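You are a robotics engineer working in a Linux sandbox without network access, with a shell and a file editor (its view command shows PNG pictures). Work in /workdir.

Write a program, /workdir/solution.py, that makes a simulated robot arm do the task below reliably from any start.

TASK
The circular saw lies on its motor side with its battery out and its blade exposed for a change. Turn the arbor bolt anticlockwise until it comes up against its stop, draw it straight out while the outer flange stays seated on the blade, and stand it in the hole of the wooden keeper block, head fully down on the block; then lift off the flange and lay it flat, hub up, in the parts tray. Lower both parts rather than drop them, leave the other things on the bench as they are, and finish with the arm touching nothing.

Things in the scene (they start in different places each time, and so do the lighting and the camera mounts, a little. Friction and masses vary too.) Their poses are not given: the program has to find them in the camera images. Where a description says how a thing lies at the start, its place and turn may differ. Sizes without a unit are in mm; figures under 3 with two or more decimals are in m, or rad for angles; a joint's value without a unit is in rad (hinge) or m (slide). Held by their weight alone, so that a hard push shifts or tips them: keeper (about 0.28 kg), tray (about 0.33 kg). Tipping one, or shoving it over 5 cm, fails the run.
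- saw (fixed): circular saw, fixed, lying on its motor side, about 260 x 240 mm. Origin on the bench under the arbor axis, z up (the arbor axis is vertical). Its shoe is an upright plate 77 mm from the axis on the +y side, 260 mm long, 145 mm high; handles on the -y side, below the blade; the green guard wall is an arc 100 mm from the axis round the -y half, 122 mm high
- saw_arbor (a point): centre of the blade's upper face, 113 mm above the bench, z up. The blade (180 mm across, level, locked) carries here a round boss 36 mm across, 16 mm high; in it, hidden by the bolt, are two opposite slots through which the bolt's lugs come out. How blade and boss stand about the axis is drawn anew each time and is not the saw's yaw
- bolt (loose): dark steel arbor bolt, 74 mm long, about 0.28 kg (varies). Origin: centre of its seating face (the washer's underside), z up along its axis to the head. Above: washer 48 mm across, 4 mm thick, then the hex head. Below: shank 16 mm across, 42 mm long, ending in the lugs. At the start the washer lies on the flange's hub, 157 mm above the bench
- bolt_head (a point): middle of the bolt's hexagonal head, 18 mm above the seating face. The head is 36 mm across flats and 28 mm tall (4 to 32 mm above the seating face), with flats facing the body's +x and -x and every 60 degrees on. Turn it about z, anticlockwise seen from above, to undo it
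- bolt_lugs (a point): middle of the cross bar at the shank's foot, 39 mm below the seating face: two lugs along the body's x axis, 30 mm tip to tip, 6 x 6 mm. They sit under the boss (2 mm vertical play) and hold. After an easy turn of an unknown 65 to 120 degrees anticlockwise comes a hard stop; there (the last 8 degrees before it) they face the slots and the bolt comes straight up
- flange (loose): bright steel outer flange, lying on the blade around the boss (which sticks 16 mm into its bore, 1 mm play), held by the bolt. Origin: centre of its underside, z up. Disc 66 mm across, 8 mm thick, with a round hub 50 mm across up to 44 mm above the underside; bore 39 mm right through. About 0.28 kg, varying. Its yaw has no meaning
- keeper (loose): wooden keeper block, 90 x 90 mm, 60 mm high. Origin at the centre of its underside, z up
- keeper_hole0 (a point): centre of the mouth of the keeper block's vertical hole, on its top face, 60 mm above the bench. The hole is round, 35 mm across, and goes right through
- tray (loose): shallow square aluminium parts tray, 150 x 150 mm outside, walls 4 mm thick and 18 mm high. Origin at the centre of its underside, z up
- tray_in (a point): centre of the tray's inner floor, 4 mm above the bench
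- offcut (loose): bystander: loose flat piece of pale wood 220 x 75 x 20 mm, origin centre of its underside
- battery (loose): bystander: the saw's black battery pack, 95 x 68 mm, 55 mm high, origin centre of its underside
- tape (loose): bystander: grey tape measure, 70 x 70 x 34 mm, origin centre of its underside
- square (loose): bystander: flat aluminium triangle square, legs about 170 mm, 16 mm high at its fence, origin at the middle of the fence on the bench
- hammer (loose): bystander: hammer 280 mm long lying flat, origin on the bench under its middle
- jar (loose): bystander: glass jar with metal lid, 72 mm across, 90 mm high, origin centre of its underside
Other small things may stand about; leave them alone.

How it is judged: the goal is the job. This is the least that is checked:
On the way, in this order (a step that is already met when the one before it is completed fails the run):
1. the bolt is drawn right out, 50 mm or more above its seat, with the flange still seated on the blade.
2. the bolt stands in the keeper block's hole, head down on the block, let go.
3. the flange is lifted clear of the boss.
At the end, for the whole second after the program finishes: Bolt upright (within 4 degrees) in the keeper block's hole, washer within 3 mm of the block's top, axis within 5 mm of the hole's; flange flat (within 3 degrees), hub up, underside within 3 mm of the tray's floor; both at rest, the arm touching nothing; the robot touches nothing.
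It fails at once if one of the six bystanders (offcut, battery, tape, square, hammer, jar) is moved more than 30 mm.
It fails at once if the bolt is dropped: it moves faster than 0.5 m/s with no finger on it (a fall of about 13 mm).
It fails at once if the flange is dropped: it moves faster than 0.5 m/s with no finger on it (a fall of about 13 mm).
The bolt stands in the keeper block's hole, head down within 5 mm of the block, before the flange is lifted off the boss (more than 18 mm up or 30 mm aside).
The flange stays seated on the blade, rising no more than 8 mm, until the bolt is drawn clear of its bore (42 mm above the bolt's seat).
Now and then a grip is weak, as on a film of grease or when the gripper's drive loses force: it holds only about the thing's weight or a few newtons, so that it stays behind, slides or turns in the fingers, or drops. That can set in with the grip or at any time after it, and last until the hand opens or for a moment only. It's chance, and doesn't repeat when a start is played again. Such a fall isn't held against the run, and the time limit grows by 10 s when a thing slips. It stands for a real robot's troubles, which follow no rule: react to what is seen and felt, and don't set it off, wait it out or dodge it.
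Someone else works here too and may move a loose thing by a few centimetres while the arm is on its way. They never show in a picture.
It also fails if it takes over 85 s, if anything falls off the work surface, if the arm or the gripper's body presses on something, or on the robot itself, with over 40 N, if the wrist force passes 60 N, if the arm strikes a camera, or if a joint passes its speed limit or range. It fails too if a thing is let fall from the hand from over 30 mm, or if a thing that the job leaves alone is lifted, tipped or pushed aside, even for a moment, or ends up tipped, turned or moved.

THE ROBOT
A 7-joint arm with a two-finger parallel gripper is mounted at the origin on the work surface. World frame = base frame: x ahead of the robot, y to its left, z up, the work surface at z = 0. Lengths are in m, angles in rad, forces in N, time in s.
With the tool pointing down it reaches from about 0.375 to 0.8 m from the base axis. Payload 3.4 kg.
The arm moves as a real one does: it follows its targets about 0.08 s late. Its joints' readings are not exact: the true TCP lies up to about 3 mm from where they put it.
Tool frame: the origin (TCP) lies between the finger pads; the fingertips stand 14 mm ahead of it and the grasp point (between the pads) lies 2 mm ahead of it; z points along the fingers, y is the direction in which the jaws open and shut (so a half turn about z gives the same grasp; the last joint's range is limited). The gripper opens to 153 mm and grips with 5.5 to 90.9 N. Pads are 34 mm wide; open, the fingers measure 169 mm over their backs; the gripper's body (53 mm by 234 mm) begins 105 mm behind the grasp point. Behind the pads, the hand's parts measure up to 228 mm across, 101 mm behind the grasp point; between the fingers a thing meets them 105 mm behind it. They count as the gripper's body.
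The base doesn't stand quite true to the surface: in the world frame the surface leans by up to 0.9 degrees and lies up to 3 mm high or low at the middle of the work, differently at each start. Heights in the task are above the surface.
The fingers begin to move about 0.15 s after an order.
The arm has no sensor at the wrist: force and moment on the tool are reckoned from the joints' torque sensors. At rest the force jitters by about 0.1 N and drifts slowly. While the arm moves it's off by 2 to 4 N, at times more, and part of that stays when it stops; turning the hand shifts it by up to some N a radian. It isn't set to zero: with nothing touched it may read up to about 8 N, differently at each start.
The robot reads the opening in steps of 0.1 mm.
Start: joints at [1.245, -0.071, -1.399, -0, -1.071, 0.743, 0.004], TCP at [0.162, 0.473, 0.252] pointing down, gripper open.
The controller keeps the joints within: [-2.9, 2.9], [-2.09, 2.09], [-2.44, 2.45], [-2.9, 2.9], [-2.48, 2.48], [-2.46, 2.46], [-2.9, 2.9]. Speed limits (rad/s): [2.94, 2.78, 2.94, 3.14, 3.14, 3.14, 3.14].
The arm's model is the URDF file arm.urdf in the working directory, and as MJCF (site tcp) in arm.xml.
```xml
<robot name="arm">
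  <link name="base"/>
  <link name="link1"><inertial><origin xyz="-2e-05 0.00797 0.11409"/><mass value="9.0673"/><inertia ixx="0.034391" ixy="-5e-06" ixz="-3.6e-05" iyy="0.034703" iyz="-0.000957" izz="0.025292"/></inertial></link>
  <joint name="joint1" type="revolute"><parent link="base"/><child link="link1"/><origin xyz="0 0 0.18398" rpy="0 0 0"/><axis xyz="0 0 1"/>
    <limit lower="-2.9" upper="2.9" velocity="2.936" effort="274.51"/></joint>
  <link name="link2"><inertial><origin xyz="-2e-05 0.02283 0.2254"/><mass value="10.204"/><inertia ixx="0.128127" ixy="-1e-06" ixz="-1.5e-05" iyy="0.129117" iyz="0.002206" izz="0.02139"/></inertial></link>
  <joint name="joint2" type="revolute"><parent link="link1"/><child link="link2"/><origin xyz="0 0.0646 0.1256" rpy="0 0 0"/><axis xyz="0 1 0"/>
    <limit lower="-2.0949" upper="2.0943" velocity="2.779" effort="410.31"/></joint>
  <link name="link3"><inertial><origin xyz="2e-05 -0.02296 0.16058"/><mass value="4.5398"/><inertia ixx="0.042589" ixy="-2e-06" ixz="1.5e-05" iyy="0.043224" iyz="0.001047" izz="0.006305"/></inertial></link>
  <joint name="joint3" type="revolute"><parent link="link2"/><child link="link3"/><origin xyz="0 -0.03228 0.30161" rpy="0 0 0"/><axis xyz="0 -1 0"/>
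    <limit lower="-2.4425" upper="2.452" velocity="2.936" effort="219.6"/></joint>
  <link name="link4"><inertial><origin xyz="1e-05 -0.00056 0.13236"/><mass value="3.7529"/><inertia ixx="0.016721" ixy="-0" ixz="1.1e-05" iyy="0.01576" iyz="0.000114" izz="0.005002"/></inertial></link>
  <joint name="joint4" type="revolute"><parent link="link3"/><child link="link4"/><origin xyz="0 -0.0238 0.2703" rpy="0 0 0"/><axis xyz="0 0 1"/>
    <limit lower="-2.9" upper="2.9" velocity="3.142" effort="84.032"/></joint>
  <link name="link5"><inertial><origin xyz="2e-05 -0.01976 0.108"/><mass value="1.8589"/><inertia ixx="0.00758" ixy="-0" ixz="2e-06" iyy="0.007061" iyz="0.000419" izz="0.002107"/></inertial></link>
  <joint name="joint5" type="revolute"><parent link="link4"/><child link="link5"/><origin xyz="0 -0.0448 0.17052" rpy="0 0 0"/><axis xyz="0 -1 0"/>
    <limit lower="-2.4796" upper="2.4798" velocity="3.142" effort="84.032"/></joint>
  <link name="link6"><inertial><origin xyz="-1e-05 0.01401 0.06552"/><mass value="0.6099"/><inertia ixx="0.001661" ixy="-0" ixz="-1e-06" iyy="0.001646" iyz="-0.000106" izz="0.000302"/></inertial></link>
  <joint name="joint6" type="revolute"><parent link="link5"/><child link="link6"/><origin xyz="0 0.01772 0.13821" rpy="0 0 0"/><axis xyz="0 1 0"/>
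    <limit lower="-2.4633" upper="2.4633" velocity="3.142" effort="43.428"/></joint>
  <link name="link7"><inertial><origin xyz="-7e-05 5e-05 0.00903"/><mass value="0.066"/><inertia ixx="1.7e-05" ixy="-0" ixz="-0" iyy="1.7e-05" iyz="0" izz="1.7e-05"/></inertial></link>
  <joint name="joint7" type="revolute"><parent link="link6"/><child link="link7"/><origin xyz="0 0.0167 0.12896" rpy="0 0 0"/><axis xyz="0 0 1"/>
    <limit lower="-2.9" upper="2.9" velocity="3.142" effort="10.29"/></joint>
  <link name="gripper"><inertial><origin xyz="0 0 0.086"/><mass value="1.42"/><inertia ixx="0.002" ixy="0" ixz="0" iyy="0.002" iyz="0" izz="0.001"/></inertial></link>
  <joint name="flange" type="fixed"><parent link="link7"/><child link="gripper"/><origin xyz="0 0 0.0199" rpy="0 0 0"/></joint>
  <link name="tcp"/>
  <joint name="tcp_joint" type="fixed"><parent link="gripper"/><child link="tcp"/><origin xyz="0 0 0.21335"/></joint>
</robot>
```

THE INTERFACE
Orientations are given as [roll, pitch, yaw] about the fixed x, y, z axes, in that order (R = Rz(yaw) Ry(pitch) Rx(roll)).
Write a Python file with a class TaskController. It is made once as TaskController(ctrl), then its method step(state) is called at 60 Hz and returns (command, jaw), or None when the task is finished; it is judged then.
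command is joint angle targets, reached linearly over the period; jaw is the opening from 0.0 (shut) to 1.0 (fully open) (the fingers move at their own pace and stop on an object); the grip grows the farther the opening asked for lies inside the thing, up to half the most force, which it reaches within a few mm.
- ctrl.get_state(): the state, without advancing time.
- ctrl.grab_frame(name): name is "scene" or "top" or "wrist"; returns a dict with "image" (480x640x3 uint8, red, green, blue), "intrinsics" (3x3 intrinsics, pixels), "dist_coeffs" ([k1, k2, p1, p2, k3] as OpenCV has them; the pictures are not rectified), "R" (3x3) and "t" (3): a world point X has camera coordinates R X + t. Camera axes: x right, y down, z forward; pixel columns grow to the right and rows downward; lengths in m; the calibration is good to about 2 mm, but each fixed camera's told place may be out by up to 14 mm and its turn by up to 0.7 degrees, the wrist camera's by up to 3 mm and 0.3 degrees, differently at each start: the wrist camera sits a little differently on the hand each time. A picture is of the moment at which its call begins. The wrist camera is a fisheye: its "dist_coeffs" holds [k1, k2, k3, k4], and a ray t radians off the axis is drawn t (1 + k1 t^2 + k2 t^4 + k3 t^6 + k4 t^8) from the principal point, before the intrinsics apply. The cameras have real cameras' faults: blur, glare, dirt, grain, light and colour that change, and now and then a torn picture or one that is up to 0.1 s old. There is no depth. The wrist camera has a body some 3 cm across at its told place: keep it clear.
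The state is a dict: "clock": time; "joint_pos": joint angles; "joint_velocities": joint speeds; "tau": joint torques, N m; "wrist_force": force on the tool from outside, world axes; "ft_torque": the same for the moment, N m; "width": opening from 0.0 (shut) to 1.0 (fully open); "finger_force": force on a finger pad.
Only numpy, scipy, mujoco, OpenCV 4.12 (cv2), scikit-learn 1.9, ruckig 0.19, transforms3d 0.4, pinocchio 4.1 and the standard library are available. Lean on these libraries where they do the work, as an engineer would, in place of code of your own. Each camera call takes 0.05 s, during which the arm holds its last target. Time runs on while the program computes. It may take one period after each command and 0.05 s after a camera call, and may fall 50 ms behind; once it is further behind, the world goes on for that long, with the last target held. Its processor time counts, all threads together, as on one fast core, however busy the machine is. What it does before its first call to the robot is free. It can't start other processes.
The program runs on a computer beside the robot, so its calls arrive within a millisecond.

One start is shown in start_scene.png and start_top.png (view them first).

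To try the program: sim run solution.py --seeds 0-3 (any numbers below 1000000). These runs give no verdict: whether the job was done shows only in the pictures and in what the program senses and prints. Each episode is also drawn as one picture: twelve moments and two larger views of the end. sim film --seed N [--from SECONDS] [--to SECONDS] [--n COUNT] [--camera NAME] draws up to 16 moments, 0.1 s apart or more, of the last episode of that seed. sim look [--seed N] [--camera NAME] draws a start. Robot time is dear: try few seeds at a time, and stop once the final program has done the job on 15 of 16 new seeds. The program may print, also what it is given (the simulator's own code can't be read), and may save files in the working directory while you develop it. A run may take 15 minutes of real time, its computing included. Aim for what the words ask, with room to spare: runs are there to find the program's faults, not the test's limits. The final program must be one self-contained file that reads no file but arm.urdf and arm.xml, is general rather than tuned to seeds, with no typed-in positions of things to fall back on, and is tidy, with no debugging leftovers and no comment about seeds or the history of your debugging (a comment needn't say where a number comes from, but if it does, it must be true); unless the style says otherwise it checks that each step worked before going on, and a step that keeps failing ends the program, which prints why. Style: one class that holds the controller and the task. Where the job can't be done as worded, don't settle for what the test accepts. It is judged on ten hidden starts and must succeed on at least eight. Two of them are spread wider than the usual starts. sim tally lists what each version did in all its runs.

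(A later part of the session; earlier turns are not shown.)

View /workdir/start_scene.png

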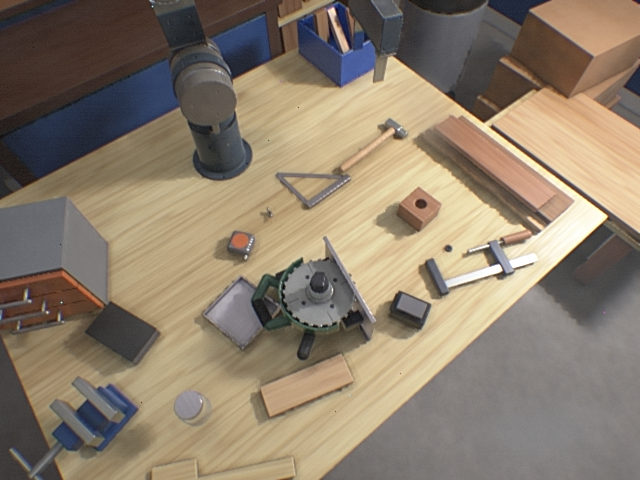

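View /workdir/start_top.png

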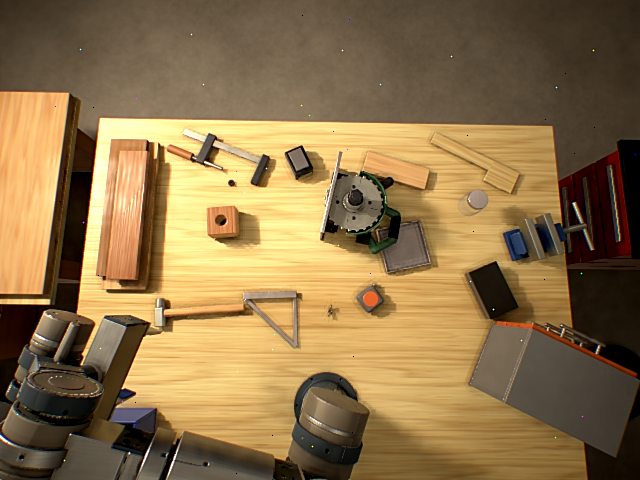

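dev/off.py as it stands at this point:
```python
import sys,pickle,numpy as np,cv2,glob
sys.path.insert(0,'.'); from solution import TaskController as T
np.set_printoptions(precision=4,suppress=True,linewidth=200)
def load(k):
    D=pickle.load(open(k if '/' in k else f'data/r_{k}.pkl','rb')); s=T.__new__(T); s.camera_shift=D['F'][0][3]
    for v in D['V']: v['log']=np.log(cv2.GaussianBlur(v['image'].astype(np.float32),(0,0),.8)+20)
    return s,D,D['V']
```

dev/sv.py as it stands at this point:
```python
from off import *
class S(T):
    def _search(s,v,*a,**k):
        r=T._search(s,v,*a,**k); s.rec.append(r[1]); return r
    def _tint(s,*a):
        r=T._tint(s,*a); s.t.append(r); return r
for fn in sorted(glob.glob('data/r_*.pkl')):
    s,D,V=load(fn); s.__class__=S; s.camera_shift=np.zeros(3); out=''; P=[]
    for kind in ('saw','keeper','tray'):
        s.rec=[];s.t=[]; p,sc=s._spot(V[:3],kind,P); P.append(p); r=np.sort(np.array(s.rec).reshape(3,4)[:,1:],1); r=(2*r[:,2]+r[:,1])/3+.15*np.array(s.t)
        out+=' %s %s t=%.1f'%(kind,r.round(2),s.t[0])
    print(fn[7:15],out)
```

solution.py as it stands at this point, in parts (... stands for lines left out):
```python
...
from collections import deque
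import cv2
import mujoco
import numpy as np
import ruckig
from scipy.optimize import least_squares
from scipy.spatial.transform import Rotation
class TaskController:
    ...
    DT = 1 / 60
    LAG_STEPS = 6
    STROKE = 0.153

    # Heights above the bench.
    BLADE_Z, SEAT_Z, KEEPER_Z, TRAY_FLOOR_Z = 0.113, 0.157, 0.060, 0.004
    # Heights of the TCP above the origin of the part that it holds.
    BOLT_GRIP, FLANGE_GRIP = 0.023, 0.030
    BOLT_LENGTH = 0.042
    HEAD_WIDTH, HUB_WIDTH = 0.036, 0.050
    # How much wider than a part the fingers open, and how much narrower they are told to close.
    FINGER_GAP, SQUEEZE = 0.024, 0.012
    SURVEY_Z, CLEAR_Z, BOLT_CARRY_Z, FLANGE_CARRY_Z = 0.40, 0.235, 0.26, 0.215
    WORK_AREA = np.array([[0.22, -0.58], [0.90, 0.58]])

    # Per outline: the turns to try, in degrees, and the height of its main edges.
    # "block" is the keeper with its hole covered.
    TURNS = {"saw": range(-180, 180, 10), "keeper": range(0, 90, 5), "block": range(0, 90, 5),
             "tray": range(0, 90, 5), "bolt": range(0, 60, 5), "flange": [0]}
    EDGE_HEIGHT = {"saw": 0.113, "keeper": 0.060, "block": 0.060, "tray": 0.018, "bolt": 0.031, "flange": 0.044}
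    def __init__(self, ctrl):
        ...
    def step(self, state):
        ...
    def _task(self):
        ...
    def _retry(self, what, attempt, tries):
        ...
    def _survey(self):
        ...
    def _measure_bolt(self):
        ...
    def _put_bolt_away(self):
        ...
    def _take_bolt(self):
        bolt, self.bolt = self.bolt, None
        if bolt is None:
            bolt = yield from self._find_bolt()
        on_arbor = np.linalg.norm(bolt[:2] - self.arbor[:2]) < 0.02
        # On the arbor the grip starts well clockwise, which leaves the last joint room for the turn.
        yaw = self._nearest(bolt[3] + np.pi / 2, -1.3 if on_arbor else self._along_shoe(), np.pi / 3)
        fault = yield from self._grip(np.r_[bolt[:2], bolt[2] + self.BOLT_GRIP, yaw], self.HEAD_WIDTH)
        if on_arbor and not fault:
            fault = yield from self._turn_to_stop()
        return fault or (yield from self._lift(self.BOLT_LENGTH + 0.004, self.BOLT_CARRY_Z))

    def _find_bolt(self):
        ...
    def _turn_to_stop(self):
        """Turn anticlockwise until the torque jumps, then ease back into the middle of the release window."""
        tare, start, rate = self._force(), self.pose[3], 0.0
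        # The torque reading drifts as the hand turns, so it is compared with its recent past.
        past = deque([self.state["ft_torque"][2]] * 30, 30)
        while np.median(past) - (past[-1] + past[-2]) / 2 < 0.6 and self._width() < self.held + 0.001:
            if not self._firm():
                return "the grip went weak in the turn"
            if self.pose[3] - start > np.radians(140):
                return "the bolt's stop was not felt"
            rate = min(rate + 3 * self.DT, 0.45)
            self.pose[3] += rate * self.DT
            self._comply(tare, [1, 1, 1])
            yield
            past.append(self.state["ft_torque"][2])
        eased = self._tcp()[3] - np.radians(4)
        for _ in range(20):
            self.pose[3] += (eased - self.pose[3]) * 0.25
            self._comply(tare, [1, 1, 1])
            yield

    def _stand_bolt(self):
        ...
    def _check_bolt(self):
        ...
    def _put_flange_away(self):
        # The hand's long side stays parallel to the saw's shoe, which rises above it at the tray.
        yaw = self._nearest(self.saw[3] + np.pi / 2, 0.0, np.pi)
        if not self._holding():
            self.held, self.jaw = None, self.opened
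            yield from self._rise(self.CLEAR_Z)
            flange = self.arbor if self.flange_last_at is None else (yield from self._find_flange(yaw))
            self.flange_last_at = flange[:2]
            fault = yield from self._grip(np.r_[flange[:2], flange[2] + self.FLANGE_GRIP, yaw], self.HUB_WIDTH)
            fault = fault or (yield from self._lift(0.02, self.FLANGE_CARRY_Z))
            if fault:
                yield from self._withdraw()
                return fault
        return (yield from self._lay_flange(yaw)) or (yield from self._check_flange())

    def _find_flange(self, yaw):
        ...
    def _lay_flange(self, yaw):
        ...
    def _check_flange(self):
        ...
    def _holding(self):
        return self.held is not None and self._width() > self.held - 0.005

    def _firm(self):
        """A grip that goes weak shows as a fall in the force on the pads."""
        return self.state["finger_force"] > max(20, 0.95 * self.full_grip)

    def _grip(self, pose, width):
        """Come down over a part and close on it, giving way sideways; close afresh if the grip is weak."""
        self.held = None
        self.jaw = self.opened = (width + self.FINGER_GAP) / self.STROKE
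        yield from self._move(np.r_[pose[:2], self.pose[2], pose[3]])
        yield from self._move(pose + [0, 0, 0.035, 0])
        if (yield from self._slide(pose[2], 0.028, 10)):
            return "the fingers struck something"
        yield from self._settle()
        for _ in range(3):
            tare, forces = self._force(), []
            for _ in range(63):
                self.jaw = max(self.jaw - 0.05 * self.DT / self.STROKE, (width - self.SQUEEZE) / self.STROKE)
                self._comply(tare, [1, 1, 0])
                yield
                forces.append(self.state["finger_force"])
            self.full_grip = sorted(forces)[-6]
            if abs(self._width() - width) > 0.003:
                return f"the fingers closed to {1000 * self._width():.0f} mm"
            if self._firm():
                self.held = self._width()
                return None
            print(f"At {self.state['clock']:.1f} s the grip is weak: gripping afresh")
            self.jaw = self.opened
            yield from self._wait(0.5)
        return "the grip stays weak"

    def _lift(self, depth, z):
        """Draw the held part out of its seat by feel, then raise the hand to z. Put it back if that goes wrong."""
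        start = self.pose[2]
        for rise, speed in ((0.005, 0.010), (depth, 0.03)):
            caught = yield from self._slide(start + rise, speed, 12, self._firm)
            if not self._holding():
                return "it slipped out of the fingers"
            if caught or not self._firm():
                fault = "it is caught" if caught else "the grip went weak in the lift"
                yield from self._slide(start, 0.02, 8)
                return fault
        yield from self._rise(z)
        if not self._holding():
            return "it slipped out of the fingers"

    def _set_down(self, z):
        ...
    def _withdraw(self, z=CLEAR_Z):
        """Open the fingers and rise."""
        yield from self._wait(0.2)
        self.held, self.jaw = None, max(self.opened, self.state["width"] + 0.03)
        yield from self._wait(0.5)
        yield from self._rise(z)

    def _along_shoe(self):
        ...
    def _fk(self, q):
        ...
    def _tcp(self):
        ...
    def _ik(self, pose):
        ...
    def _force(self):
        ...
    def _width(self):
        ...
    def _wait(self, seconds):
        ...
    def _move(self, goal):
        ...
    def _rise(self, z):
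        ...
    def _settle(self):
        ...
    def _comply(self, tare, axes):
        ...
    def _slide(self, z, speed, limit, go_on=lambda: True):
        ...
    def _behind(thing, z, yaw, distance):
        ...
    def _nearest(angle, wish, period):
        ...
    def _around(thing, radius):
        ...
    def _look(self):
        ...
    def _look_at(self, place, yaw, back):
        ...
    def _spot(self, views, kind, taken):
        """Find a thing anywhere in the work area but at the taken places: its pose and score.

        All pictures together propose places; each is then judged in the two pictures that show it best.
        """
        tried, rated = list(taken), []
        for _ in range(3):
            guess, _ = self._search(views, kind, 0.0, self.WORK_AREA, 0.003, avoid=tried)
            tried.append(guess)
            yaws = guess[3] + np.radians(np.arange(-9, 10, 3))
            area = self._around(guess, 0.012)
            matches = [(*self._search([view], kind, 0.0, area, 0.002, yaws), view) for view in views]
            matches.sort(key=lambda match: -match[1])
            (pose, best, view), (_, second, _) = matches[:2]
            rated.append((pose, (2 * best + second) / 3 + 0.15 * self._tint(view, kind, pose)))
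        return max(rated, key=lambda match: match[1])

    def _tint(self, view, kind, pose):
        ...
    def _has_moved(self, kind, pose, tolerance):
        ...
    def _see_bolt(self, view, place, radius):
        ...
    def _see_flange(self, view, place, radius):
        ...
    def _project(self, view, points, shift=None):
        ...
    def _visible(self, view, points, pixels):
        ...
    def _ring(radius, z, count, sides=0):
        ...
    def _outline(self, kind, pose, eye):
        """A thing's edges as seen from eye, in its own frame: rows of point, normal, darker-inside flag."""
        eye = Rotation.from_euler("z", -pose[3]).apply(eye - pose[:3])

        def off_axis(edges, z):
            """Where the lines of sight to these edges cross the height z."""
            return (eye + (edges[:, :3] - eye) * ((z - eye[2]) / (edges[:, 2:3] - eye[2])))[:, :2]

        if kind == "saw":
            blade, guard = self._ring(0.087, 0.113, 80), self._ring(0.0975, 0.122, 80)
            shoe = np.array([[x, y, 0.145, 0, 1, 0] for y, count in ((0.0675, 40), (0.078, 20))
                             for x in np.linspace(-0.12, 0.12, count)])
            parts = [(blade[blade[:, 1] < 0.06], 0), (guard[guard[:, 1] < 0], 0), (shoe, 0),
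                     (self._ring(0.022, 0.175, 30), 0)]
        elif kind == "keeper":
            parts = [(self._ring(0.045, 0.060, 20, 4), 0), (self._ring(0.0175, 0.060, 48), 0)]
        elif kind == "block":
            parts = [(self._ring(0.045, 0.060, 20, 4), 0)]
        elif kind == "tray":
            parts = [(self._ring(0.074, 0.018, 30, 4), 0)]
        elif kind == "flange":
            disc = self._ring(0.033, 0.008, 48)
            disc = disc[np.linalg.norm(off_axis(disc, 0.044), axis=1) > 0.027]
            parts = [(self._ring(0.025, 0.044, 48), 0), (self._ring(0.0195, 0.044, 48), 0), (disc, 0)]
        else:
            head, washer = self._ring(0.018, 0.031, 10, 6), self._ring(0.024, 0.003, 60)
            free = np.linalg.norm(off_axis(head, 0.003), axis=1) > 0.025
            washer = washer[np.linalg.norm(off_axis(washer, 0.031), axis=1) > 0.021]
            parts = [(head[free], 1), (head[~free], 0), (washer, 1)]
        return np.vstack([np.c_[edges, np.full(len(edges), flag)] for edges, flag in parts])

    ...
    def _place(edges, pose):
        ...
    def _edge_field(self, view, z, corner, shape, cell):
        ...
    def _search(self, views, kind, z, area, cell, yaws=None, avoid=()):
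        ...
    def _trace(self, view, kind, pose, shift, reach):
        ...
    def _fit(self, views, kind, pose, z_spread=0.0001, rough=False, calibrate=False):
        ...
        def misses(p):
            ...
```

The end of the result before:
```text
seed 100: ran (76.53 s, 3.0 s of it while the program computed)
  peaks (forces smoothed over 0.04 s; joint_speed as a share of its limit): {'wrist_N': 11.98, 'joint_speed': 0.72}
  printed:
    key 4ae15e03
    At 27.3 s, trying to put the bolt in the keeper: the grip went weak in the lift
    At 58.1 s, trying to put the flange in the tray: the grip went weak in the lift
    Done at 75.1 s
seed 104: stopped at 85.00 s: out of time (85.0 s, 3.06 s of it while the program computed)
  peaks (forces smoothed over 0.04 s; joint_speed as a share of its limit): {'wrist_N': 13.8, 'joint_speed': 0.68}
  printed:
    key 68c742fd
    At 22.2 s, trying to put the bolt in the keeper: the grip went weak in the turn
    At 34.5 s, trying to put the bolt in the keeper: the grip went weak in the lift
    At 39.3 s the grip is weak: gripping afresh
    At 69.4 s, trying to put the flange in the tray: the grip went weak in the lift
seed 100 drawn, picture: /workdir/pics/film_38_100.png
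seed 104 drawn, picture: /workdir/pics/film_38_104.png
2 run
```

```bash
cd /workdir; python - <<'E'
s=open('solution.py').read()
def R(a,b):
    global s
    assert a in s,a
    s=s.replace(a,b)
R('''        fault = yield from self._grip(np.r_[bolt[:2], bolt[2] + self.BOLT_GRIP, yaw], self.HEAD_WIDTH)
        if on_arbor and not fault:
            fault = yield from self._turn_to_stop()
        return fault or (yield from self._lift(self.BOLT_LENGTH + 0.004, self.BOLT_CARRY_Z))
''','''        return (yield from self._pick(np.r_[bolt[:2], bolt[2] + self.BOLT_GRIP, yaw], self.HEAD_WIDTH,
                                      self.BOLT_LENGTH + 0.004, self.BOLT_CARRY_Z, turn=on_arbor))
''')
R('''            fault = yield from self._grip(np.r_[flange[:2], flange[2] + self.FLANGE_GRIP, yaw], self.HUB_WIDTH)
            fault = fault or (yield from self._lift(0.02, self.FLANGE_CARRY_Z))
''','''            fault = yield from self._pick(np.r_[flange[:2], flange[2] + self.FLANGE_GRIP, yaw], self.HUB_WIDTH,
                                          self.BOSS_HEIGHT + 0.004, self.FLANGE_CARRY_Z)
''')
R("    BOLT_LENGTH = 0.042","    BOLT_LENGTH, BOSS_HEIGHT = 0.042, 0.016")
R("    WORK_AREA =",'    WEAK = "the grip is weak"\n    WORK_AREA =')
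R('return "the grip went weak in the turn"','return self.WEAK')
R('''                fault = "it is caught" if caught else "the grip went weak in the lift"
                yield from self._slide(start, 0.02, 8)
                return fault''','''                yield from self._slide(start, 0.02, 8)
                return "it is caught" if caught else self.WEAK''')
a=s.index("    def _grip("); b=s.index("    def _lift(")
s=s[:a]+'''    def _pick(self, pose, width, depth, z, turn=False):
        """Come down over a part, grip it, turn it to its stop if asked, and lift it; grip afresh if weak."""
        self.jaw = self.opened = (width + self.FINGER_GAP) / self.STROKE
        yield from self._move(np.r_[pose[:2], self.pose[2], pose[3]])
        yield from self._move(pose + [0, 0, 0.035, 0])
        if (yield from self._slide(pose[2], 0.028, 10)):
            return "the fingers struck something"
        yield from self._settle()
        for _ in range(4):
            fault = yield from self._close(width)
            if turn and not fault:
                fault = yield from self._turn_to_stop()
            fault = fault or (yield from self._lift(depth, z))
            if fault != self.WEAK:
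                break
            print(f"At {self.state['clock']:.1f} s the grip is weak: gripping afresh")
            yield from self._open()
        return fault

    def _close(self, width):
        """Close gently on a part, giving way sideways."""
        tare, forces = self._force(), []
        for _ in range(round(1.05 / self.DT)):
            self.jaw = max(self.jaw - 0.05 * self.DT / self.STROKE, (width - self.SQUEEZE) / self.STROKE)
            self._comply(tare, [1, 1, 0])
            yield
            forces.append(self.state["finger_force"])
        self.full_grip = np.percentile(forces, 92)
        if abs(self._width() - width) > 0.003:
            return f"the fingers closed to {1000 * self._width():.0f} mm"
        self.held = self._width()
        return None if self._firm() else self.WEAK

    def _open(self):
        yield from self._wait(0.2)
        self.held, self.jaw = None, max(self.opened, self.state["width"] + 0.03)
        yield from self._wait(0.5)

'''+s[b:]
R('''        """Open the fingers and rise."""
        yield from self._wait(0.2)
        self.held, self.jaw = None, max(self.opened, self.state["width"] + 0.03)
        yield from self._wait(0.5)
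''','''        yield from self._open()
''')
R('''0.15 * self._tint(view, kind, pose)))
''','''0.15 * self._tint(view, kind, pose)))
            if rated[-1][1] > 0.58:
                break
''')
open('solution.py','w').write(s)
E
cat solution.py dev/wrap.py dev/inject2.py > dev/ti.py; sim run dev/ti.py --seeds 104; cat solution.py | sed -n 1,420p
```

```text
seed 104: stopped at 85.00 s: out of time (85.0 s, 1.14 s of it while the program computed)
  peaks (forces smoothed over 0.04 s; joint_speed as a share of its limit): {'wrist_N': 12.98, 'joint_speed': 0.68}
  printed:
    key 68c742fd
    At 17.6 s the grip is weak: gripping afresh
    At 25.9 s the grip is weak: gripping afresh
    At 39.4 s, trying to put the bolt in the keeper: the keeper has been moved
    At 47.3 s, trying to put the bolt in the keeper: the keeper has been moved
    At 55.2 s, trying to put the bolt in the keeper: the keeper has been moved
    At 77.8 s the grip is weak: gripping afresh
seed 104 drawn, picture: /workdir/pics/film_39_104.png
1 run
"""Take the arbor bolt and the outer flange off a circular saw and put them away."""
from collections import deque

import cv2
import mujoco
import numpy as np
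import ruckig
from scipy.optimize import least_squares
from scipy.spatial.transform import Rotation


class TaskController:
    """Controller and task. A pose is [x, y, z, yaw]; the hand always points down.

    The task is a generator that yields once per control period.
    """

    DT = 1 / 60
    LAG_STEPS = 6
    STROKE = 0.153

    # Heights above the bench.
    BLADE_Z, SEAT_Z, KEEPER_Z, TRAY_FLOOR_Z = 0.113, 0.157, 0.060, 0.004
    # Heights of the TCP above the origin of the part that it holds.
    BOLT_GRIP, FLANGE_GRIP = 0.023, 0.030
    BOLT_LENGTH, BOSS_HEIGHT = 0.042, 0.016
    HEAD_WIDTH, HUB_WIDTH = 0.036, 0.050
    # How much wider than a part the fingers open, and how much narrower they are told to close.
    FINGER_GAP, SQUEEZE = 0.024, 0.012
    SURVEY_Z, CLEAR_Z, BOLT_CARRY_Z, FLANGE_CARRY_Z = 0.40, 0.235, 0.26, 0.215
    WEAK = "the grip is weak"
    WORK_AREA = np.array([[0.22, -0.58], [0.90, 0.58]])

    # Per outline: the turns to try, in degrees, and the height of its main edges.
    # "block" is the keeper with its hole covered.
    TURNS = {"saw": range(-180, 180, 10), "keeper": range(0, 90, 5), "block": range(0, 90, 5),
             "tray": range(0, 90, 5), "bolt": range(0, 60, 5), "flange": [0]}
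    EDGE_HEIGHT = {"saw": 0.113, "keeper": 0.060, "block": 0.060, "tray": 0.018, "bolt": 0.031, "flange": 0.044}

    def __init__(self, ctrl):
        cv2.setNumThreads(1)
        self.model = mujoco.MjModel.from_xml_path("arm.xml")
        self.data = mujoco.MjData(self.model)
        self.ctrl = ctrl
        self.state = ctrl.get_state()
        self.q = np.array(self.state["joint_pos"])
        self.bend_ratio = self.q[2] / self.q[4]
        self.pose = self._tcp()
        self.recent = deque([self.q], self.LAG_STEPS)
        self.trim = np.zeros(7)
        self.trimming = False
        self.forces = deque([self.state["wrist_force"]], 3)
        self.jaw = self.opened = 1.0
        self.held = None  # width of the part in the fingers
        self.full_grip = 0.0
        self.flange_last_at = None
        self.camera_shift = np.zeros(3)
        self.survey_views = []
        self.saw = self.arbor = self.bolt = self.keeper = self.tray = None
        self.task = self._task()

    def step(self, state):
        self.state = state
        self.forces.append(state["wrist_force"])
        if self._holding() and self.held > self.HUB_WIDTH - 0.005:
            self.flange_last_at = self.pose[:2].copy()
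        try:
            next(self.task)
        except StopIteration:
            return None
        except RuntimeError as why:
            print(f"Stopped at {state['clock']:.1f} s: {why}")
            return None
        if self.trimming:
            self.trim = np.clip(self.trim + 4 * self.DT * (self.recent[0] - state["joint_pos"]), -0.008, 0.008)
        self.q = self._ik(self.pose)
        self.recent.append(self.q)
        return self.q + self.trim, self.jaw

    # ---------------------------------------------------------------- task

    def _task(self):
        yield from self._retry("find the saw, the keeper and the tray", self._survey, 2)
        yield from self._retry("measure the bolt", self._measure_bolt, 3)
        yield from self._retry("put the bolt in the keeper", self._put_bolt_away, 6)
        yield from self._retry("put the flange in the tray", self._put_flange_away, 6)
        print(f"Done at {self.state['clock']:.1f} s")

    def _retry(self, what, attempt, tries):
        """Run a step, which returns None or what went wrong, until it works."""
        for _ in range(tries):
            fault = yield from attempt()
            if fault is None:
                return
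            print(f"At {self.state['clock']:.1f} s, trying to {what}: {fault}")
        raise RuntimeError(f"could not {what}: {fault}")

    def _survey(self):
        """Find the things roughly, from a row of wrist pictures across the work area; a second try adds a row."""
        views = self.survey_views
        x, side = (0.56, -1) if views else (0.48, 1)
        for y in (0.22, 0.0, -0.22):
            yield from self._move([x, side * y, self.SURVEY_Z, 0.0])
            views.append((yield from self._look()))
        poses = []
        for kind in ("saw", "keeper", "tray"):
            pose, score = self._spot(views, kind, poses)
            if score < 0.35:
                return f"no {kind} in the pictures"
            poses.append(pose)
        self.saw, self.keeper, self.tray = poses

    def _measure_bolt(self):
        """Measure the seated bolt from three sides, which also calibrates the wrist camera."""
        guess = np.r_[self.saw[:2], self.SEAT_Z, 0.0]
        views, matches = [], []
        for yaw, back in ((0.0, 0.075), (1.3, 0.0), (-1.4, 0.0)):
            yield from self._move(self._behind(guess, 0.245, yaw, back))
            views.append((yield from self._look()))
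            guess, score = self._search(views[-1:], "bolt", self.SEAT_Z, self._around(guess, 0.02), 0.001)
            matches.append((score, guess))
        guess = np.r_[np.mean([pose[:3] for _, pose in matches], 0), max(matches, key=lambda m: m[0])[1][3]]
        self.bolt, found = self._fit(views, "bolt", guess, z_spread=0.003, rough=True, calibrate=True)
        if found < 0.4:
            self.camera_shift = np.zeros(3)
            return "its outline does not fit the pictures"
        self.arbor = self.bolt[:3] - [0, 0, self.SEAT_Z - self.BLADE_Z]
        self.saw, _ = self._search(views[:1], "saw", self.bolt[2] - self.SEAT_Z, self._around(self.bolt, 0.002),
                                   0.002, np.radians(np.arange(-180, 180, 3)))

    def _put_bolt_away(self):
        if not self._holding():
            self.held, self.jaw = None, self.opened
            fault = yield from self._take_bolt()
            if fault:
                yield from self._withdraw()
                return fault
        return (yield from self._stand_bolt()) or (yield from self._check_bolt())

    def _take_bolt(self):
        bolt, self.bolt = self.bolt, None
        if bolt is None:
            bolt = yield from self._find_bolt()
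        on_arbor = np.linalg.norm(bolt[:2] - self.arbor[:2]) < 0.02
        # On the arbor the grip starts well clockwise, which leaves the last joint room for the turn.
        yaw = self._nearest(bolt[3] + np.pi / 2, -1.3 if on_arbor else self._along_shoe(), np.pi / 3)
        return (yield from self._pick(np.r_[bolt[:2], bolt[2] + self.BOLT_GRIP, yaw], self.HEAD_WIDTH,
                                      self.BOLT_LENGTH + 0.004, self.BOLT_CARRY_Z, turn=on_arbor))

    def _find_bolt(self):
        """Look for the bolt where it can stand upright, nearest place first."""
        places = [self.arbor + [0, 0, self.SEAT_Z - self.BLADE_Z], self.keeper[:3] + [0, 0, self.KEEPER_Z]]
        for place in sorted(places, key=lambda p: np.linalg.norm(p[:2] - self.pose[:2])):
            view = yield from self._look_at(place, self.pose[3], 0.02)
            bolt = self._see_bolt(view, place, 0.05)
            if bolt is not None:
                return bolt
        raise RuntimeError("the bolt is lost: it stands neither on the arbor nor in the keeper")

    def _turn_to_stop(self):
        """Turn anticlockwise until the torque jumps, then ease back into the middle of the release window."""
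        tare, start, rate = self._force(), self.pose[3], 0.0
        # The torque reading drifts as the hand turns, so it is compared with its recent past.
        past = deque([self.state["ft_torque"][2]] * 30, 30)
        while np.median(past) - (past[-1] + past[-2]) / 2 < 0.6 and self._width() < self.held + 0.001:
            if not self._firm():
                return self.WEAK
            if self.pose[3] - start > np.radians(140):
                return "the bolt's stop was not felt"
            rate = min(rate + 3 * self.DT, 0.45)
            self.pose[3] += rate * self.DT
            self._comply(tare, [1, 1, 1])
            yield
            past.append(self.state["ft_torque"][2])
        eased = self._tcp()[3] - np.radians(4)
        for _ in range(20):
            self.pose[3] += (eased - self.pose[3]) * 0.25
            self._comply(tare, [1, 1, 1])
            yield

    def _stand_bolt(self):
        yaw = self._along_shoe()
        yield from self._move(self._behind(self.keeper, self.BOLT_CARRY_Z, yaw, 0.07))
        yield from self._move(self._behind(self.keeper, 0.215, yaw, 0.07))
        view = yield from self._look()
        if not self._holding():
            return "the bolt slipped out on the way"
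        guess, score = self._search([view], "keeper", 0.0, self._around(self.keeper, 0.08), 0.0015)
        if score < 0.25:
            yield from self._rise(self.BOLT_CARRY_Z)
            return "the keeper is not in sight"
        self.keeper, _ = self._fit([view], "keeper", guess, z_spread=0.003)
        seated = self.keeper[2] + self.KEEPER_Z + self.BOLT_GRIP
        yield from self._move(np.r_[self.keeper[:2], self.pose[2], yaw])
        yield from self._move(np.r_[self.keeper[:2], seated + self.BOLT_LENGTH + 0.024, yaw])
        # If the lugs land on the block, as when the bolt has shifted in the fingers, feel around for the hole.
        for ahead, aside in ((0, 0), (3, 0), (-3, 0), (0, 3), (0, -3), (6, 0), (-6, 0)):
            if (yield from self._has_moved("keeper", self.keeper, 0.009)):
                yield from self._rise(self.BOLT_CARRY_Z)
                return "the keeper has been moved"
            shift = Rotation.from_euler("z", yaw).apply([ahead / 1000, aside / 1000, 0])
            yield from self._move(np.r_[self.keeper[:2] + shift[:2], self.pose[2:]])
            yield from self._settle()
            touched = yield from self._set_down(seated)
            if not self._holding() or (touched and self._tcp()[2] < seated + 0.028):
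                yield from self._withdraw(0.20)
                return None
            if not touched:
                break
            yield from self._rise(self.pose[2] + 0.006)
        yield from self._rise(self.BOLT_CARRY_Z)
        return "the bolt missed the hole"

    def _check_bolt(self):
        yield from self._move(self._behind(self.keeper, self.pose[2], self.pose[3], 0.07))
        view = yield from self._look()
        guess, _ = self._search([view], "block", self.keeper[2], self._around(self.keeper, 0.06), 0.0015)
        self.keeper, _ = self._fit([view], "block", guess, z_spread=0.003)
        mouth = self.keeper[:3] + [0, 0, self.KEEPER_Z]
        bolt = self._see_bolt(view, mouth, 0.015)
        if bolt is None:
            bolt = self._see_bolt((yield from self._look_at(mouth, self.pose[3], 0.02)), mouth, 0.015)
        if bolt is None:
            return "the bolt is not seen standing in the keeper"
        if np.linalg.norm(bolt[:2] - self.keeper[:2]) > 0.004:
            return "the bolt stands off the hole's centre"

    def _put_flange_away(self):
        # The hand's long side stays parallel to the saw's shoe, which rises above it at the tray.
        yaw = self._nearest(self.saw[3] + np.pi / 2, 0.0, np.pi)
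        if not self._holding():
            self.held, self.jaw = None, self.opened
            yield from self._rise(self.CLEAR_Z)
            flange = self.arbor if self.flange_last_at is None else (yield from self._find_flange(yaw))
            self.flange_last_at = flange[:2]
            fault = yield from self._pick(np.r_[flange[:2], flange[2] + self.FLANGE_GRIP, yaw], self.HUB_WIDTH,
                                          self.BOSS_HEIGHT + 0.004, self.FLANGE_CARRY_Z)
            if fault:
                yield from self._withdraw()
                return fault
        return (yield from self._lay_flange(yaw)) or (yield from self._check_flange())

    def _find_flange(self, yaw):
        """Look for the flange, hub up: on the blade, around where it left the fingers and around the tray."""
        from_arbor = np.linalg.norm(self.flange_last_at - self.arbor[:2])
        places = [(self.arbor, 0.07)] if from_arbor < 0.12 else []
        places += [(np.r_[self.flange_last_at, 0.0], 0.14), (np.r_[self.tray[:2], self.TRAY_FLOOR_Z], 0.14)]
        for place, radius in places:
            view = yield from self._look_at(place, yaw, 0.05)
            flange = self._see_flange(view, place, radius)
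            if flange is None or not 0.35 < np.linalg.norm(flange[:2]) < 0.8:
                continue
            if np.linalg.norm(flange[:2] - self.arbor[:2]) < 0.004:
                return self.arbor
            # Off the boss its height is not known: a second picture gives it.
            second = yield from self._look_at(flange, yaw, 0.0)
            flange, found = self._fit([view, second], "flange", flange, z_spread=0.01, rough=True)
            if found > 0.55:
                # A higher grip keeps the fingertips above low things lying beside it.
                return flange + [0, 0, 0.006, 0]
        raise RuntimeError("the flange is lost: it is not seen lying hub up")

    def _lay_flange(self, yaw):
        yield from self._move(self._behind(self.tray, self.FLANGE_CARRY_Z, yaw, 0.09))
        view = yield from self._look()
        if not self._holding():
            return "the flange slipped out on the way"
        tray, score = self._search([view], "tray", 0.0, self._around(self.tray, 0.08), 0.002)
        if score < 0.2:
            return "the tray is not in sight"
        self.tray = tray
        seated = self.TRAY_FLOOR_Z + self.FLANGE_GRIP
        yield from self._move(np.r_[tray[:2], self.FLANGE_CARRY_Z, yaw])
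        yield from self._move(np.r_[tray[:2], seated + 0.04, yaw])
        if (yield from self._has_moved("tray", tray, 0.018)):
            yield from self._rise(self.FLANGE_CARRY_Z)
            return "the tray has been moved"
        touched = yield from self._set_down(seated)
        if self._holding() and (not touched or (yield from self._has_moved("tray", tray, 0.025))):
            yield from self._rise(self.FLANGE_CARRY_Z)
            return "the flange missed the tray's floor"
        yield from self._withdraw(0.17)

    def _check_flange(self):
        view = yield from self._look()
        self.tray, _ = self._search([view], "tray", 0.0, self._around(self.tray, 0.06), 0.002)
        floor = np.r_[self.tray[:2], self.TRAY_FLOOR_Z]
        flange = self._see_flange(view, floor, 0.055)
        if flange is None:
            flange = self._see_flange((yield from self._look_at(floor, self.pose[3], 0.06)), floor, 0.055)
        if flange is None:
            return "the flange is not seen lying in the tray"
        if np.abs(Rotation.from_euler("z", -self.tray[3]).apply(flange[:3] - self.tray[:3])[:2]).max() > 0.040:
            return "the flange lies on the tray's rim"

    # ---------------------------------------------------------------- handling

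    def _holding(self):
        return self.held is not None and self._width() > self.held - 0.005

    def _firm(self):
        """A grip that goes weak shows as a fall in the force on the pads."""
        return self.state["finger_force"] > max(20, 0.95 * self.full_grip)

    def _pick(self, pose, width, depth, z, turn=False):
        """Come down over a part, grip it, turn it to its stop if asked, and lift it; grip afresh if weak."""
        self.jaw = self.opened = (width + self.FINGER_GAP) / self.STROKE
        yield from self._move(np.r_[pose[:2], self.pose[2], pose[3]])
        yield from self._move(pose + [0, 0, 0.035, 0])
        if (yield from self._slide(pose[2], 0.028, 10)):
            return "the fingers struck something"
        yield from self._settle()
        for _ in range(4):
            fault = yield from self._close(width)
            if turn and not fault:
                fault = yield from self._turn_to_stop()
            fault = fault or (yield from self._lift(depth, z))
            if fault != self.WEAK:
                break
            print(f"At {self.state['clock']:.1f} s the grip is weak: gripping afresh")
            yield from self._open()
        return fault

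    def _close(self, width):
        """Close gently on a part, giving way sideways."""
        tare, forces = self._force(), []
        for _ in range(round(1.05 / self.DT)):
            self.jaw = max(self.jaw - 0.05 * self.DT / self.STROKE, (width - self.SQUEEZE) / self.STROKE)
            self._comply(tare, [1, 1, 0])
            yield
            forces.append(self.state["finger_force"])
        self.full_grip = np.percentile(forces, 92)
        if abs(self._width() - width) > 0.003:
            return f"the fingers closed to {1000 * self._width():.0f} mm"
        self.held = self._width()
        return None if self._firm() else self.WEAK

    def _open(self):
        yield from self._wait(0.2)
        self.held, self.jaw = None, max(self.opened, self.state["width"] + 0.03)
        yield from self._wait(0.5)

    def _lift(self, depth, z):
        """Draw the held part out of its seat by feel, then raise the hand to z. Put it back if that goes wrong."""
        start = self.pose[2]
        for rise, speed in ((0.005, 0.010), (depth, 0.03)):
            caught = yield from self._slide(start + rise, speed, 12, self._firm)
            if not self._holding():
                return "it slipped out of the fingers"
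            if caught or not self._firm():
                yield from self._slide(start, 0.02, 8)
                return "it is caught" if caught else self.WEAK
        yield from self._rise(z)
        if not self._holding():
            return "it slipped out of the fingers"

    def _set_down(self, z):
        """Lower the held part until it is supported, which is expected with the TCP at z."""
        if self.pose[2] > z + 0.008 and (yield from self._slide(z + 0.008, 0.018, 7, self._holding)):
            return True
        return (yield from self._slide(z - 0.022, 0.008, 6, self._holding))

    def _withdraw(self, z=CLEAR_Z):
        yield from self._open()
        yield from self._rise(z)

    def _along_shoe(self):
        """The hand's yaw at which standing back from a thing moves it along the saw's shoe, not towards it."""
        return self._nearest(self.saw[3], 0.0, np.pi)

    # ---------------------------------------------------------------- motion

    def _fk(self, q):
        self.data.qpos[:] = q
        mujoco.mj_kinematics(self.model, self.data)
        return self.data.site_xpos[0].copy(), self.data.site_xmat[0].reshape(3, 3).copy()

    def _tcp(self):
        """The hand's pose as the joints tell it. At yaw 0 the wrist camera is on the +x side."""
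        position, rotation = self._fk(self.state["joint_pos"])
        return np.r_[position, np.arctan2(-rotation[1, 0], -rotation[0, 0])]

    def _ik(self, pose):
        """Joint angles for a pose; the spare freedom makes joints 3 and 5 bend in proportion."""
        wanted = Rotation.from_euler("xyz", [0, np.pi, pose[3]]).as_matrix()
        q = self.q.copy()
        jacobian = np.zeros((7, 7))
        jacobian[6, [2, 4]] = 1, -self.bend_ratio
        for _ in range(2):
            position, rotation = self._fk(q)
            mujoco.mj_comPos(self.model, self.data)
            mujoco.mj_jacSite(self.model, self.data, jacobian[:3], jacobian[3:6], 0)
            error = np.r_[pose[:3] - position, Rotation.from_matrix(wanted @ rotation.T).as_rotvec(),
                          self.bend_ratio * q[4] - q[2]]
            q += np.linalg.solve(jacobian.T @ jacobian + 1e-5 * np.eye(7), jacobian.T @ error)
        return q

    def _force(self):
        return np.mean(self.forces, 0)

    def _width(self):
        return self.state["width"] * self.STROKE

    def _wait(self, seconds):
        for _ in range(round(seconds / self.DT)):
            yield

    def _move(self, goal):
        """Straight move, with a jerk low enough not to set the arm swinging."""
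        plan, path = ruckig.InputParameter(4), ruckig.Trajectory(4)
        plan.current_position, plan.target_position = list(self.pose), list(goal)
        plan.max_velocity = [0.45] * 3 + [1.5]
        plan.max_acceleration = [1.0] * 3 + [5.0]
        plan.max_jerk = [3.0] * 3 + [30.0]
        plan.synchronization = ruckig.Synchronization.Phase
        ruckig.Ruckig(4).calculate(plan, path)
        for t in np.arange(0, path.duration, self.DT):
            self.pose = np.array(path.at_time(min(t + self.DT, path.duration))[0])
            self.trim *= 0.95
            yield
```

```bash
cd /workdir; python - <<'E'
s=open('solution.py').read()
def R(a,b):
    global s
    assert a in s,a
    s=s.replace(a,b)
R('''            parts = [(self._ring(0.045, 0.060, 20, 4), 0), (self._ring(0.0175, 0.060, 48), 0)]
''','''            foot = self._ring(0.045, 0.0, 20, 4)
            facing = ((eye - foot[:, :3]) * foot[:, 3:]).sum(1) > 0.01
            parts = [(self._ring(0.045, 0.060, 20, 4), 0), (self._ring(0.0175, 0.060, 48), 0), (foot[facing], 0)]
''')
R('''        self.keeper, _ = self._fit([view], "keeper", guess, z_spread=0.003)
''','''        keeper, _ = self._fit([view], "keeper", guess, z_spread=0.003)
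        # The view from close above is partly hidden; once this full view has refuted it, it is not asked again.
        false_alarm = self.keeper_seemed_moved and np.linalg.norm(keeper[:2] - self.keeper[:2]) < 0.003
        self.keeper, self.keeper_seemed_moved = keeper, False
''')
R('''            if (yield from self._has_moved("keeper", self.keeper, 0.009)):
''','''            if not false_alarm and (yield from self._has_moved("keeper", self.keeper, 0.011)):
                self.keeper_seemed_moved = True
''')
R("        self.flange_last_at = None\n","        self.keeper_seemed_moved = False\n        self.flange_last_at = None\n")
R("yield from self._withdraw(0.17)","yield from self._withdraw(0.18)")
open('solution.py','w').write(s)
E
cat > dev/hm.py <<'E'
from off import *
for fn in sorted(glob.glob('data/r_*.pkl')):
    s,D,V=load(fn)
    for idx,kind,(p,q),sh,g in D['F']:
        if kind=='keeper' and V[idx[0]]['held'] and len(idx)==1 and idx[0]+1<len(V) and V[idx[0]+1]['held']:
            v=V[idx[0]+1]; out=''
            for d in ([0,0],[.016,0],[-.016,0],[0,.016]):
                pose=p+np.r_[d,0,0]
                _,here=s._search([v],kind,p[2],s._around(pose,.006),.002,pose[3:]); o,b=s._search([v],kind,p[2],s._around(pose,.06),.002)
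                out+=' | %.2f %.2f %2.0f %s'%(here,b,1e3*np.linalg.norm(o[:2]-pose[:2]),'MOVED' if b>1.5*here+.03 and np.linalg.norm(o[:2]-pose[:2])>.011 else '     ')
            print(fn[7:15],out)
E
python dev/hm.py; python dev/sv.py | cut -c1-80
```

```text
028168f7  | 0.21 0.30  2       | 0.06 0.31 14 MOVED | 0.03 0.26 16 MOVED | 0.15 0.31 16 MOVED
1040fdc8  | 0.18 0.28  4       | 0.09 0.22 12 MOVED | -0.00 0.25 18 MOVED | 0.13 0.28 16 MOVED
14247572  | 0.21 0.27  2       | 0.10 0.29 12 MOVED | 0.03 0.24 18 MOVED | 0.13 0.27 16 MOVED
4ae15e03  | 0.13 0.19  6       | 0.13 0.19 10       | 0.00 0.16 20 MOVED | 0.08 0.18 19 MOVED
515cfb12  | 0.22 0.24  0       | 0.11 0.24 16 MOVED | 0.08 0.24 16 MOVED | 0.11 0.24 16 MOVED
56362f9c  | 0.16 0.22  0       | 0.06 0.24 16 MOVED | 0.03 0.21 16 MOVED | 0.10 0.21 16 MOVED
57fb956a  | 0.12 0.20 18       | 0.06 0.17 35 MOVED | 0.09 0.17 14 MOVED | 0.09 0.18 34 MOVED
57fb956a  | 0.22 0.28  2       | 0.13 0.23 14 MOVED | 0.03 0.27 18 MOVED | 0.11 0.28 16 MOVED
59995cdf  | 0.19 0.27  4       | 0.14 0.28 12 MOVED | 0.02 0.26 18 MOVED | 0.12 0.27 16 MOVED
61609b59  | 0.16 0.19 35       | 0.09 0.19 14 MOVED | 0.04 0.18 16 MOVED | 0.11 0.19 16 MOVED
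68c742fd  | 0.15 0.20  2       | 0.13 0.20 31       | 0.03 0.21 18 MOVED | 0.11 0.20 16 MOVED
68c742fd  | 0.15 0.21  4       | 0.14 0.21 31       | 0.02 0.21 18 MOVED | 0.11 0.21 16 MOVED
68c742fd  | 0.15 0.21  4       | 0.14 0.21 31       | 0.03 0.21 18 MOVED | 0.11 0.20 16 MOVED
68c742fd  | 0.15 0.20  4       | 0.13 0.20 31       | 0.03 0.21 18 MOVED | 0.11 0.20 16 MOVED
6ed5ef34  | 0.21 0.27  3       | 0.05 0.25 14 MOVED | 0.05 0.26 16 MOVED | 0.09 0.25 16 MOVED
6f8a48dd  | 0.15 0.21  2       | 0.06 0.19 14 MOVED | -0.01 0.18 18 MOVED | 0.09 0.21 16 MOVED
834e18a4  | 0.04 0.33 17 MOVED | 0.12 0.33 15 MOVED | 0.01 0.32 30 MOVED | 0.14 0.34 12 MOVED
834e18a4  | 0.17 0.23  4       | 0.16 0.24  8       | 0.02 0.23 16 MOVED | 0.11 0.24 16 MOVED
95298c52  | 0.22 0.23  3       | 0.10 0.26 14 MOVED | 0.03 0.20 18 MOVED | 0.10 0.23 18 MOVED
9e64520d  | 0.17 0.22  4       | 0.16 0.21  8       | 0.00 0.22 18 MOVED | 0.13 0.21 16      
b2d2a19e  | 0.21 0.29  2       | 0.08 0.26 14 MOVED | -0.00 0.26 18 MOVED | 0.11 0.31 16 MOVED
bb6caf39  | 0.19 0.30  0       | 0.11 0.32 16 MOVED | 0.04 0.32 16 MOVED | 0.15 0.30 16 MOVED
c15e4135  | 0.22 0.27  2       | 0.13 0.29 10       | 0.02 0.24 16 MOVED | 0.11 0.27 16 MOVED
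dddf5a49  | 0.03 0.39 21 MOVED | 0.25 0.39 10       | 0.03 0.40 35 MOVED | 0.02 0.39 32 MOVED
dddf5a49  | 0.19 0.25  3       | 0.15 0.26 14 MOVED | 0.05 0.25 18 MOVED | 0.14 0.25 18 MOVED
e8e85a78  | 0.20 0.22  0       | 0.10 0.22 12 MOVED | 0.07 0.21 16 MOVED | 0.11 0.23 16 MOVED
f02b48ed  | 0.22 0.30  2       | 0.09 0.25 13 MOVED | 0.00 0.29 18 MOVED | 0.15 0.30 16 MOVED
Traceback (most recent call last):
  File "/workdir/dev/sv.py", line 10, in <module>
    s.rec=[];s.t=[]; p,sc=s._spot(V[:3],kind,P); P.append(p); r=np.sort(np.array(s.rec).reshape(3,4)[:,1:],1); r=(2*r[:,2]+r[:,1])/3+.15*np.array(s.t)
                                                                        ~~~~~~~~~~~~~~~~~~~~~~~^^^^^
ValueError: cannot reshape array of size 4 into shape (3,4)
```

```bash
cd /workdir; python - <<'E'
s=open('solution.py').read()
a=s.index("        # The view from close above is partly"); b=s.index("    def _check_bolt")
s=s[:a]+'''        confirmed = self.keeper_in_doubt and np.linalg.norm(keeper[:2] - self.keeper[:2]) < 0.003
        self.keeper, self.keeper_in_doubt = keeper, True
        seated = keeper[2] + self.KEEPER_Z + self.BOLT_GRIP
        yield from self._move(np.r_[keeper[:2], self.pose[2], yaw])
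        yield from self._move(np.r_[keeper[:2], seated + self.BOLT_LENGTH + 0.024, yaw])
        if not confirmed and (yield from self._has_moved("keeper", keeper, 0.011)):
            yield from self._rise(self.BOLT_CARRY_Z)
            return "the keeper has been moved"
        # If a try failed although the keeper stayed put, the bolt may have shifted in the fingers: feel around.
        for ahead, aside in self.PROBES if confirmed else self.PROBES[:1]:
            shift = Rotation.from_euler("z", yaw).apply([ahead / 1000, aside / 1000, 0])
            yield from self._move(np.r_[keeper[:2] + shift[:2], self.pose[2:]])
            yield from self._settle()
            touched = yield from self._set_down(seated)
            if not self._holding() or (touched and self._tcp()[2] < seated + 0.028):
                self.keeper_in_doubt = False
                yield from self._withdraw(0.20)
                return None
            if not touched:
                break
            yield from self._rise(self.pose[2] + 0.006)
        yield from self._rise(self.BOLT_CARRY_Z)
        return "the bolt missed the hole"

'''+s[b:]
s=s.replace("keeper_seemed_moved","keeper_in_doubt")
s=s.replace('    WEAK = ','    # Places to try around the keeper\'s hole, in mm ahead of and beside the hand.\n    PROBES = ((0, 0), (3, 0), (-3, 0), (0, 3), (0, -3), (6, 0), (-6, 0))\n    WEAK = ')
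open('solution.py','w').write(s)
E
cat > dev/sv.py <<'E'
from off import *
for fn in sorted(glob.glob('data/r_*.pkl')):
    s,D,V=load(fn); s.camera_shift=np.zeros(3); out=''; P=[]
    for kind in ('saw','keeper','tray'):
        p,sc=s._spot(V[:3],kind,P); P.append(p); out+=' %s %.2f %s'%(kind,sc,p[:2])
    k=[f for f in D['F'] if f[1]=='keeper']
    print(fn[7:15],out,k[0][2][0][:2] if k else '')
E
python dev/sv.py; cat solution.py dev/wrap.py dev/inject2.py > dev/ti.py; sim run dev/ti.py --seeds 104
```

```text
028168f7  saw 0.68 [0.531 0.079] keeper 0.72 [0.409 0.358] tray 0.89 [ 0.627 -0.286] [0.4335 0.3787]
1040fdc8  saw 0.61 [0.481 0.074] keeper 0.68 [ 0.574 -0.382] tray 1.01 [0.574 0.378] [ 0.5479 -0.3782]
14247572  saw 0.62 [ 0.538 -0.013] keeper 0.67 [0.439 0.299] tray 0.75 [ 0.446 -0.307] [0.4403 0.2986]
4ae15e03  saw 0.66 [ 0.577 -0.072] keeper 0.52 [ 0.442 -0.343] tray 0.90 [0.448 0.286] [ 0.4443 -0.3428]
515cfb12  saw 0.64 [ 0.486 -0.09 ] keeper 0.65 [ 0.624 -0.331] tray 0.84 [0.531 0.377] [ 0.6248 -0.3345]
56362f9c  saw 0.52 [0.436 0.001] keeper 0.48 [ 0.429 -0.253] tray 0.81 [0.489 0.253] [ 0.4298 -0.2705]
57fb956a  saw 0.66 [0.541 0.027] keeper 0.63 [ 0.559 -0.295] tray 0.77 [0.43  0.269] [ 0.5579 -0.2925]
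59995cdf  saw 0.62 [0.453 0.087] keeper 0.61 [ 0.55  -0.429] tray 0.76 [0.414 0.391] [ 0.5494 -0.4272]
61609b59  saw 0.61 [0.481 0.071] keeper 0.59 [0.417 0.283] tray 0.95 [ 0.529 -0.232] [0.4196 0.2828]
68c742fd  saw 0.63 [0.456 0.055] keeper 0.79 [0.551 0.392] tray 0.84 [ 0.463 -0.34 ] [0.5549 0.3918]
6ed5ef34  saw 0.68 [ 0.61  -0.004] keeper 0.69 [0.471 0.374] tray 0.91 [ 0.541 -0.333] [0.4741 0.375 ]
6f8a48dd  saw 0.64 [ 0.643 -0.053] keeper 0.59 [ 0.502 -0.349] tray 0.99 [0.511 0.423] [ 0.5001 -0.3482]
834e18a4  saw 0.58 [0.466 0.058] keeper 0.64 [ 0.565 -0.328] tray 0.91 [0.471 0.299] [ 0.5685 -0.3285]
95298c52  saw 0.57 [0.499 0.072] keeper 0.79 [0.547 0.291] tray 0.87 [ 0.544 -0.404] [0.5467 0.2928]
9e64520d  saw 0.68 [0.546 0.009] keeper 0.60 [ 0.581 -0.268] tray 0.85 [0.472 0.277] [ 0.5813 -0.2682]
b2d2a19e  saw 0.59 [0.648 0.055] keeper 0.82 [0.536 0.332] tray 0.82 [ 0.432 -0.216] [0.5402 0.3297]
bb6caf39  saw 0.53 [ 0.505 -0.099] keeper 0.84 [0.513 0.233] tray 0.76 [ 0.539 -0.382] [0.5166 0.2316]
c15e4135  saw 0.65 [0.626 0.016] keeper 0.61 [0.379 0.248] tray 0.84 [ 0.55  -0.226] [0.3661 0.2697]
dddf5a49  saw 0.62 [0.635 0.005] keeper 0.61 [ 0.472 -0.382] tray 0.82 [0.472 0.329] [ 0.4729 -0.3836]
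e8e85a78  saw 0.64 [0.583 0.133] keeper 0.80 [0.553 0.344] tray 0.89 [ 0.616 -0.304] [0.5533 0.3437]
f02b48ed  saw 0.64 [ 0.534 -0.048] keeper 0.96 [0.577 0.222] tray 0.91 [ 0.622 -0.328] [0.5807 0.2301]
seed 104: ran (76.14 s, 1.16 s of it while the program computed)
  peaks (forces smoothed over 0.04 s; joint_speed as a share of its limit): {'wrist_N': 20.25, 'joint_speed': 0.68}
  printed:
    key 68c742fd
    At 24.1 s the grip is weak: gripping afresh
    At 25.8 s the grip is weak: gripping afresh
    At 27.6 s the grip is weak: gripping afresh
    At 40.7 s, trying to put the bolt in the keeper: the bolt missed the hole
    At 62.3 s the grip is weak: gripping afresh
    Done at 74.7 s
seed 104 drawn, picture: /workdir/pics/film_40_104.png
1 run
```

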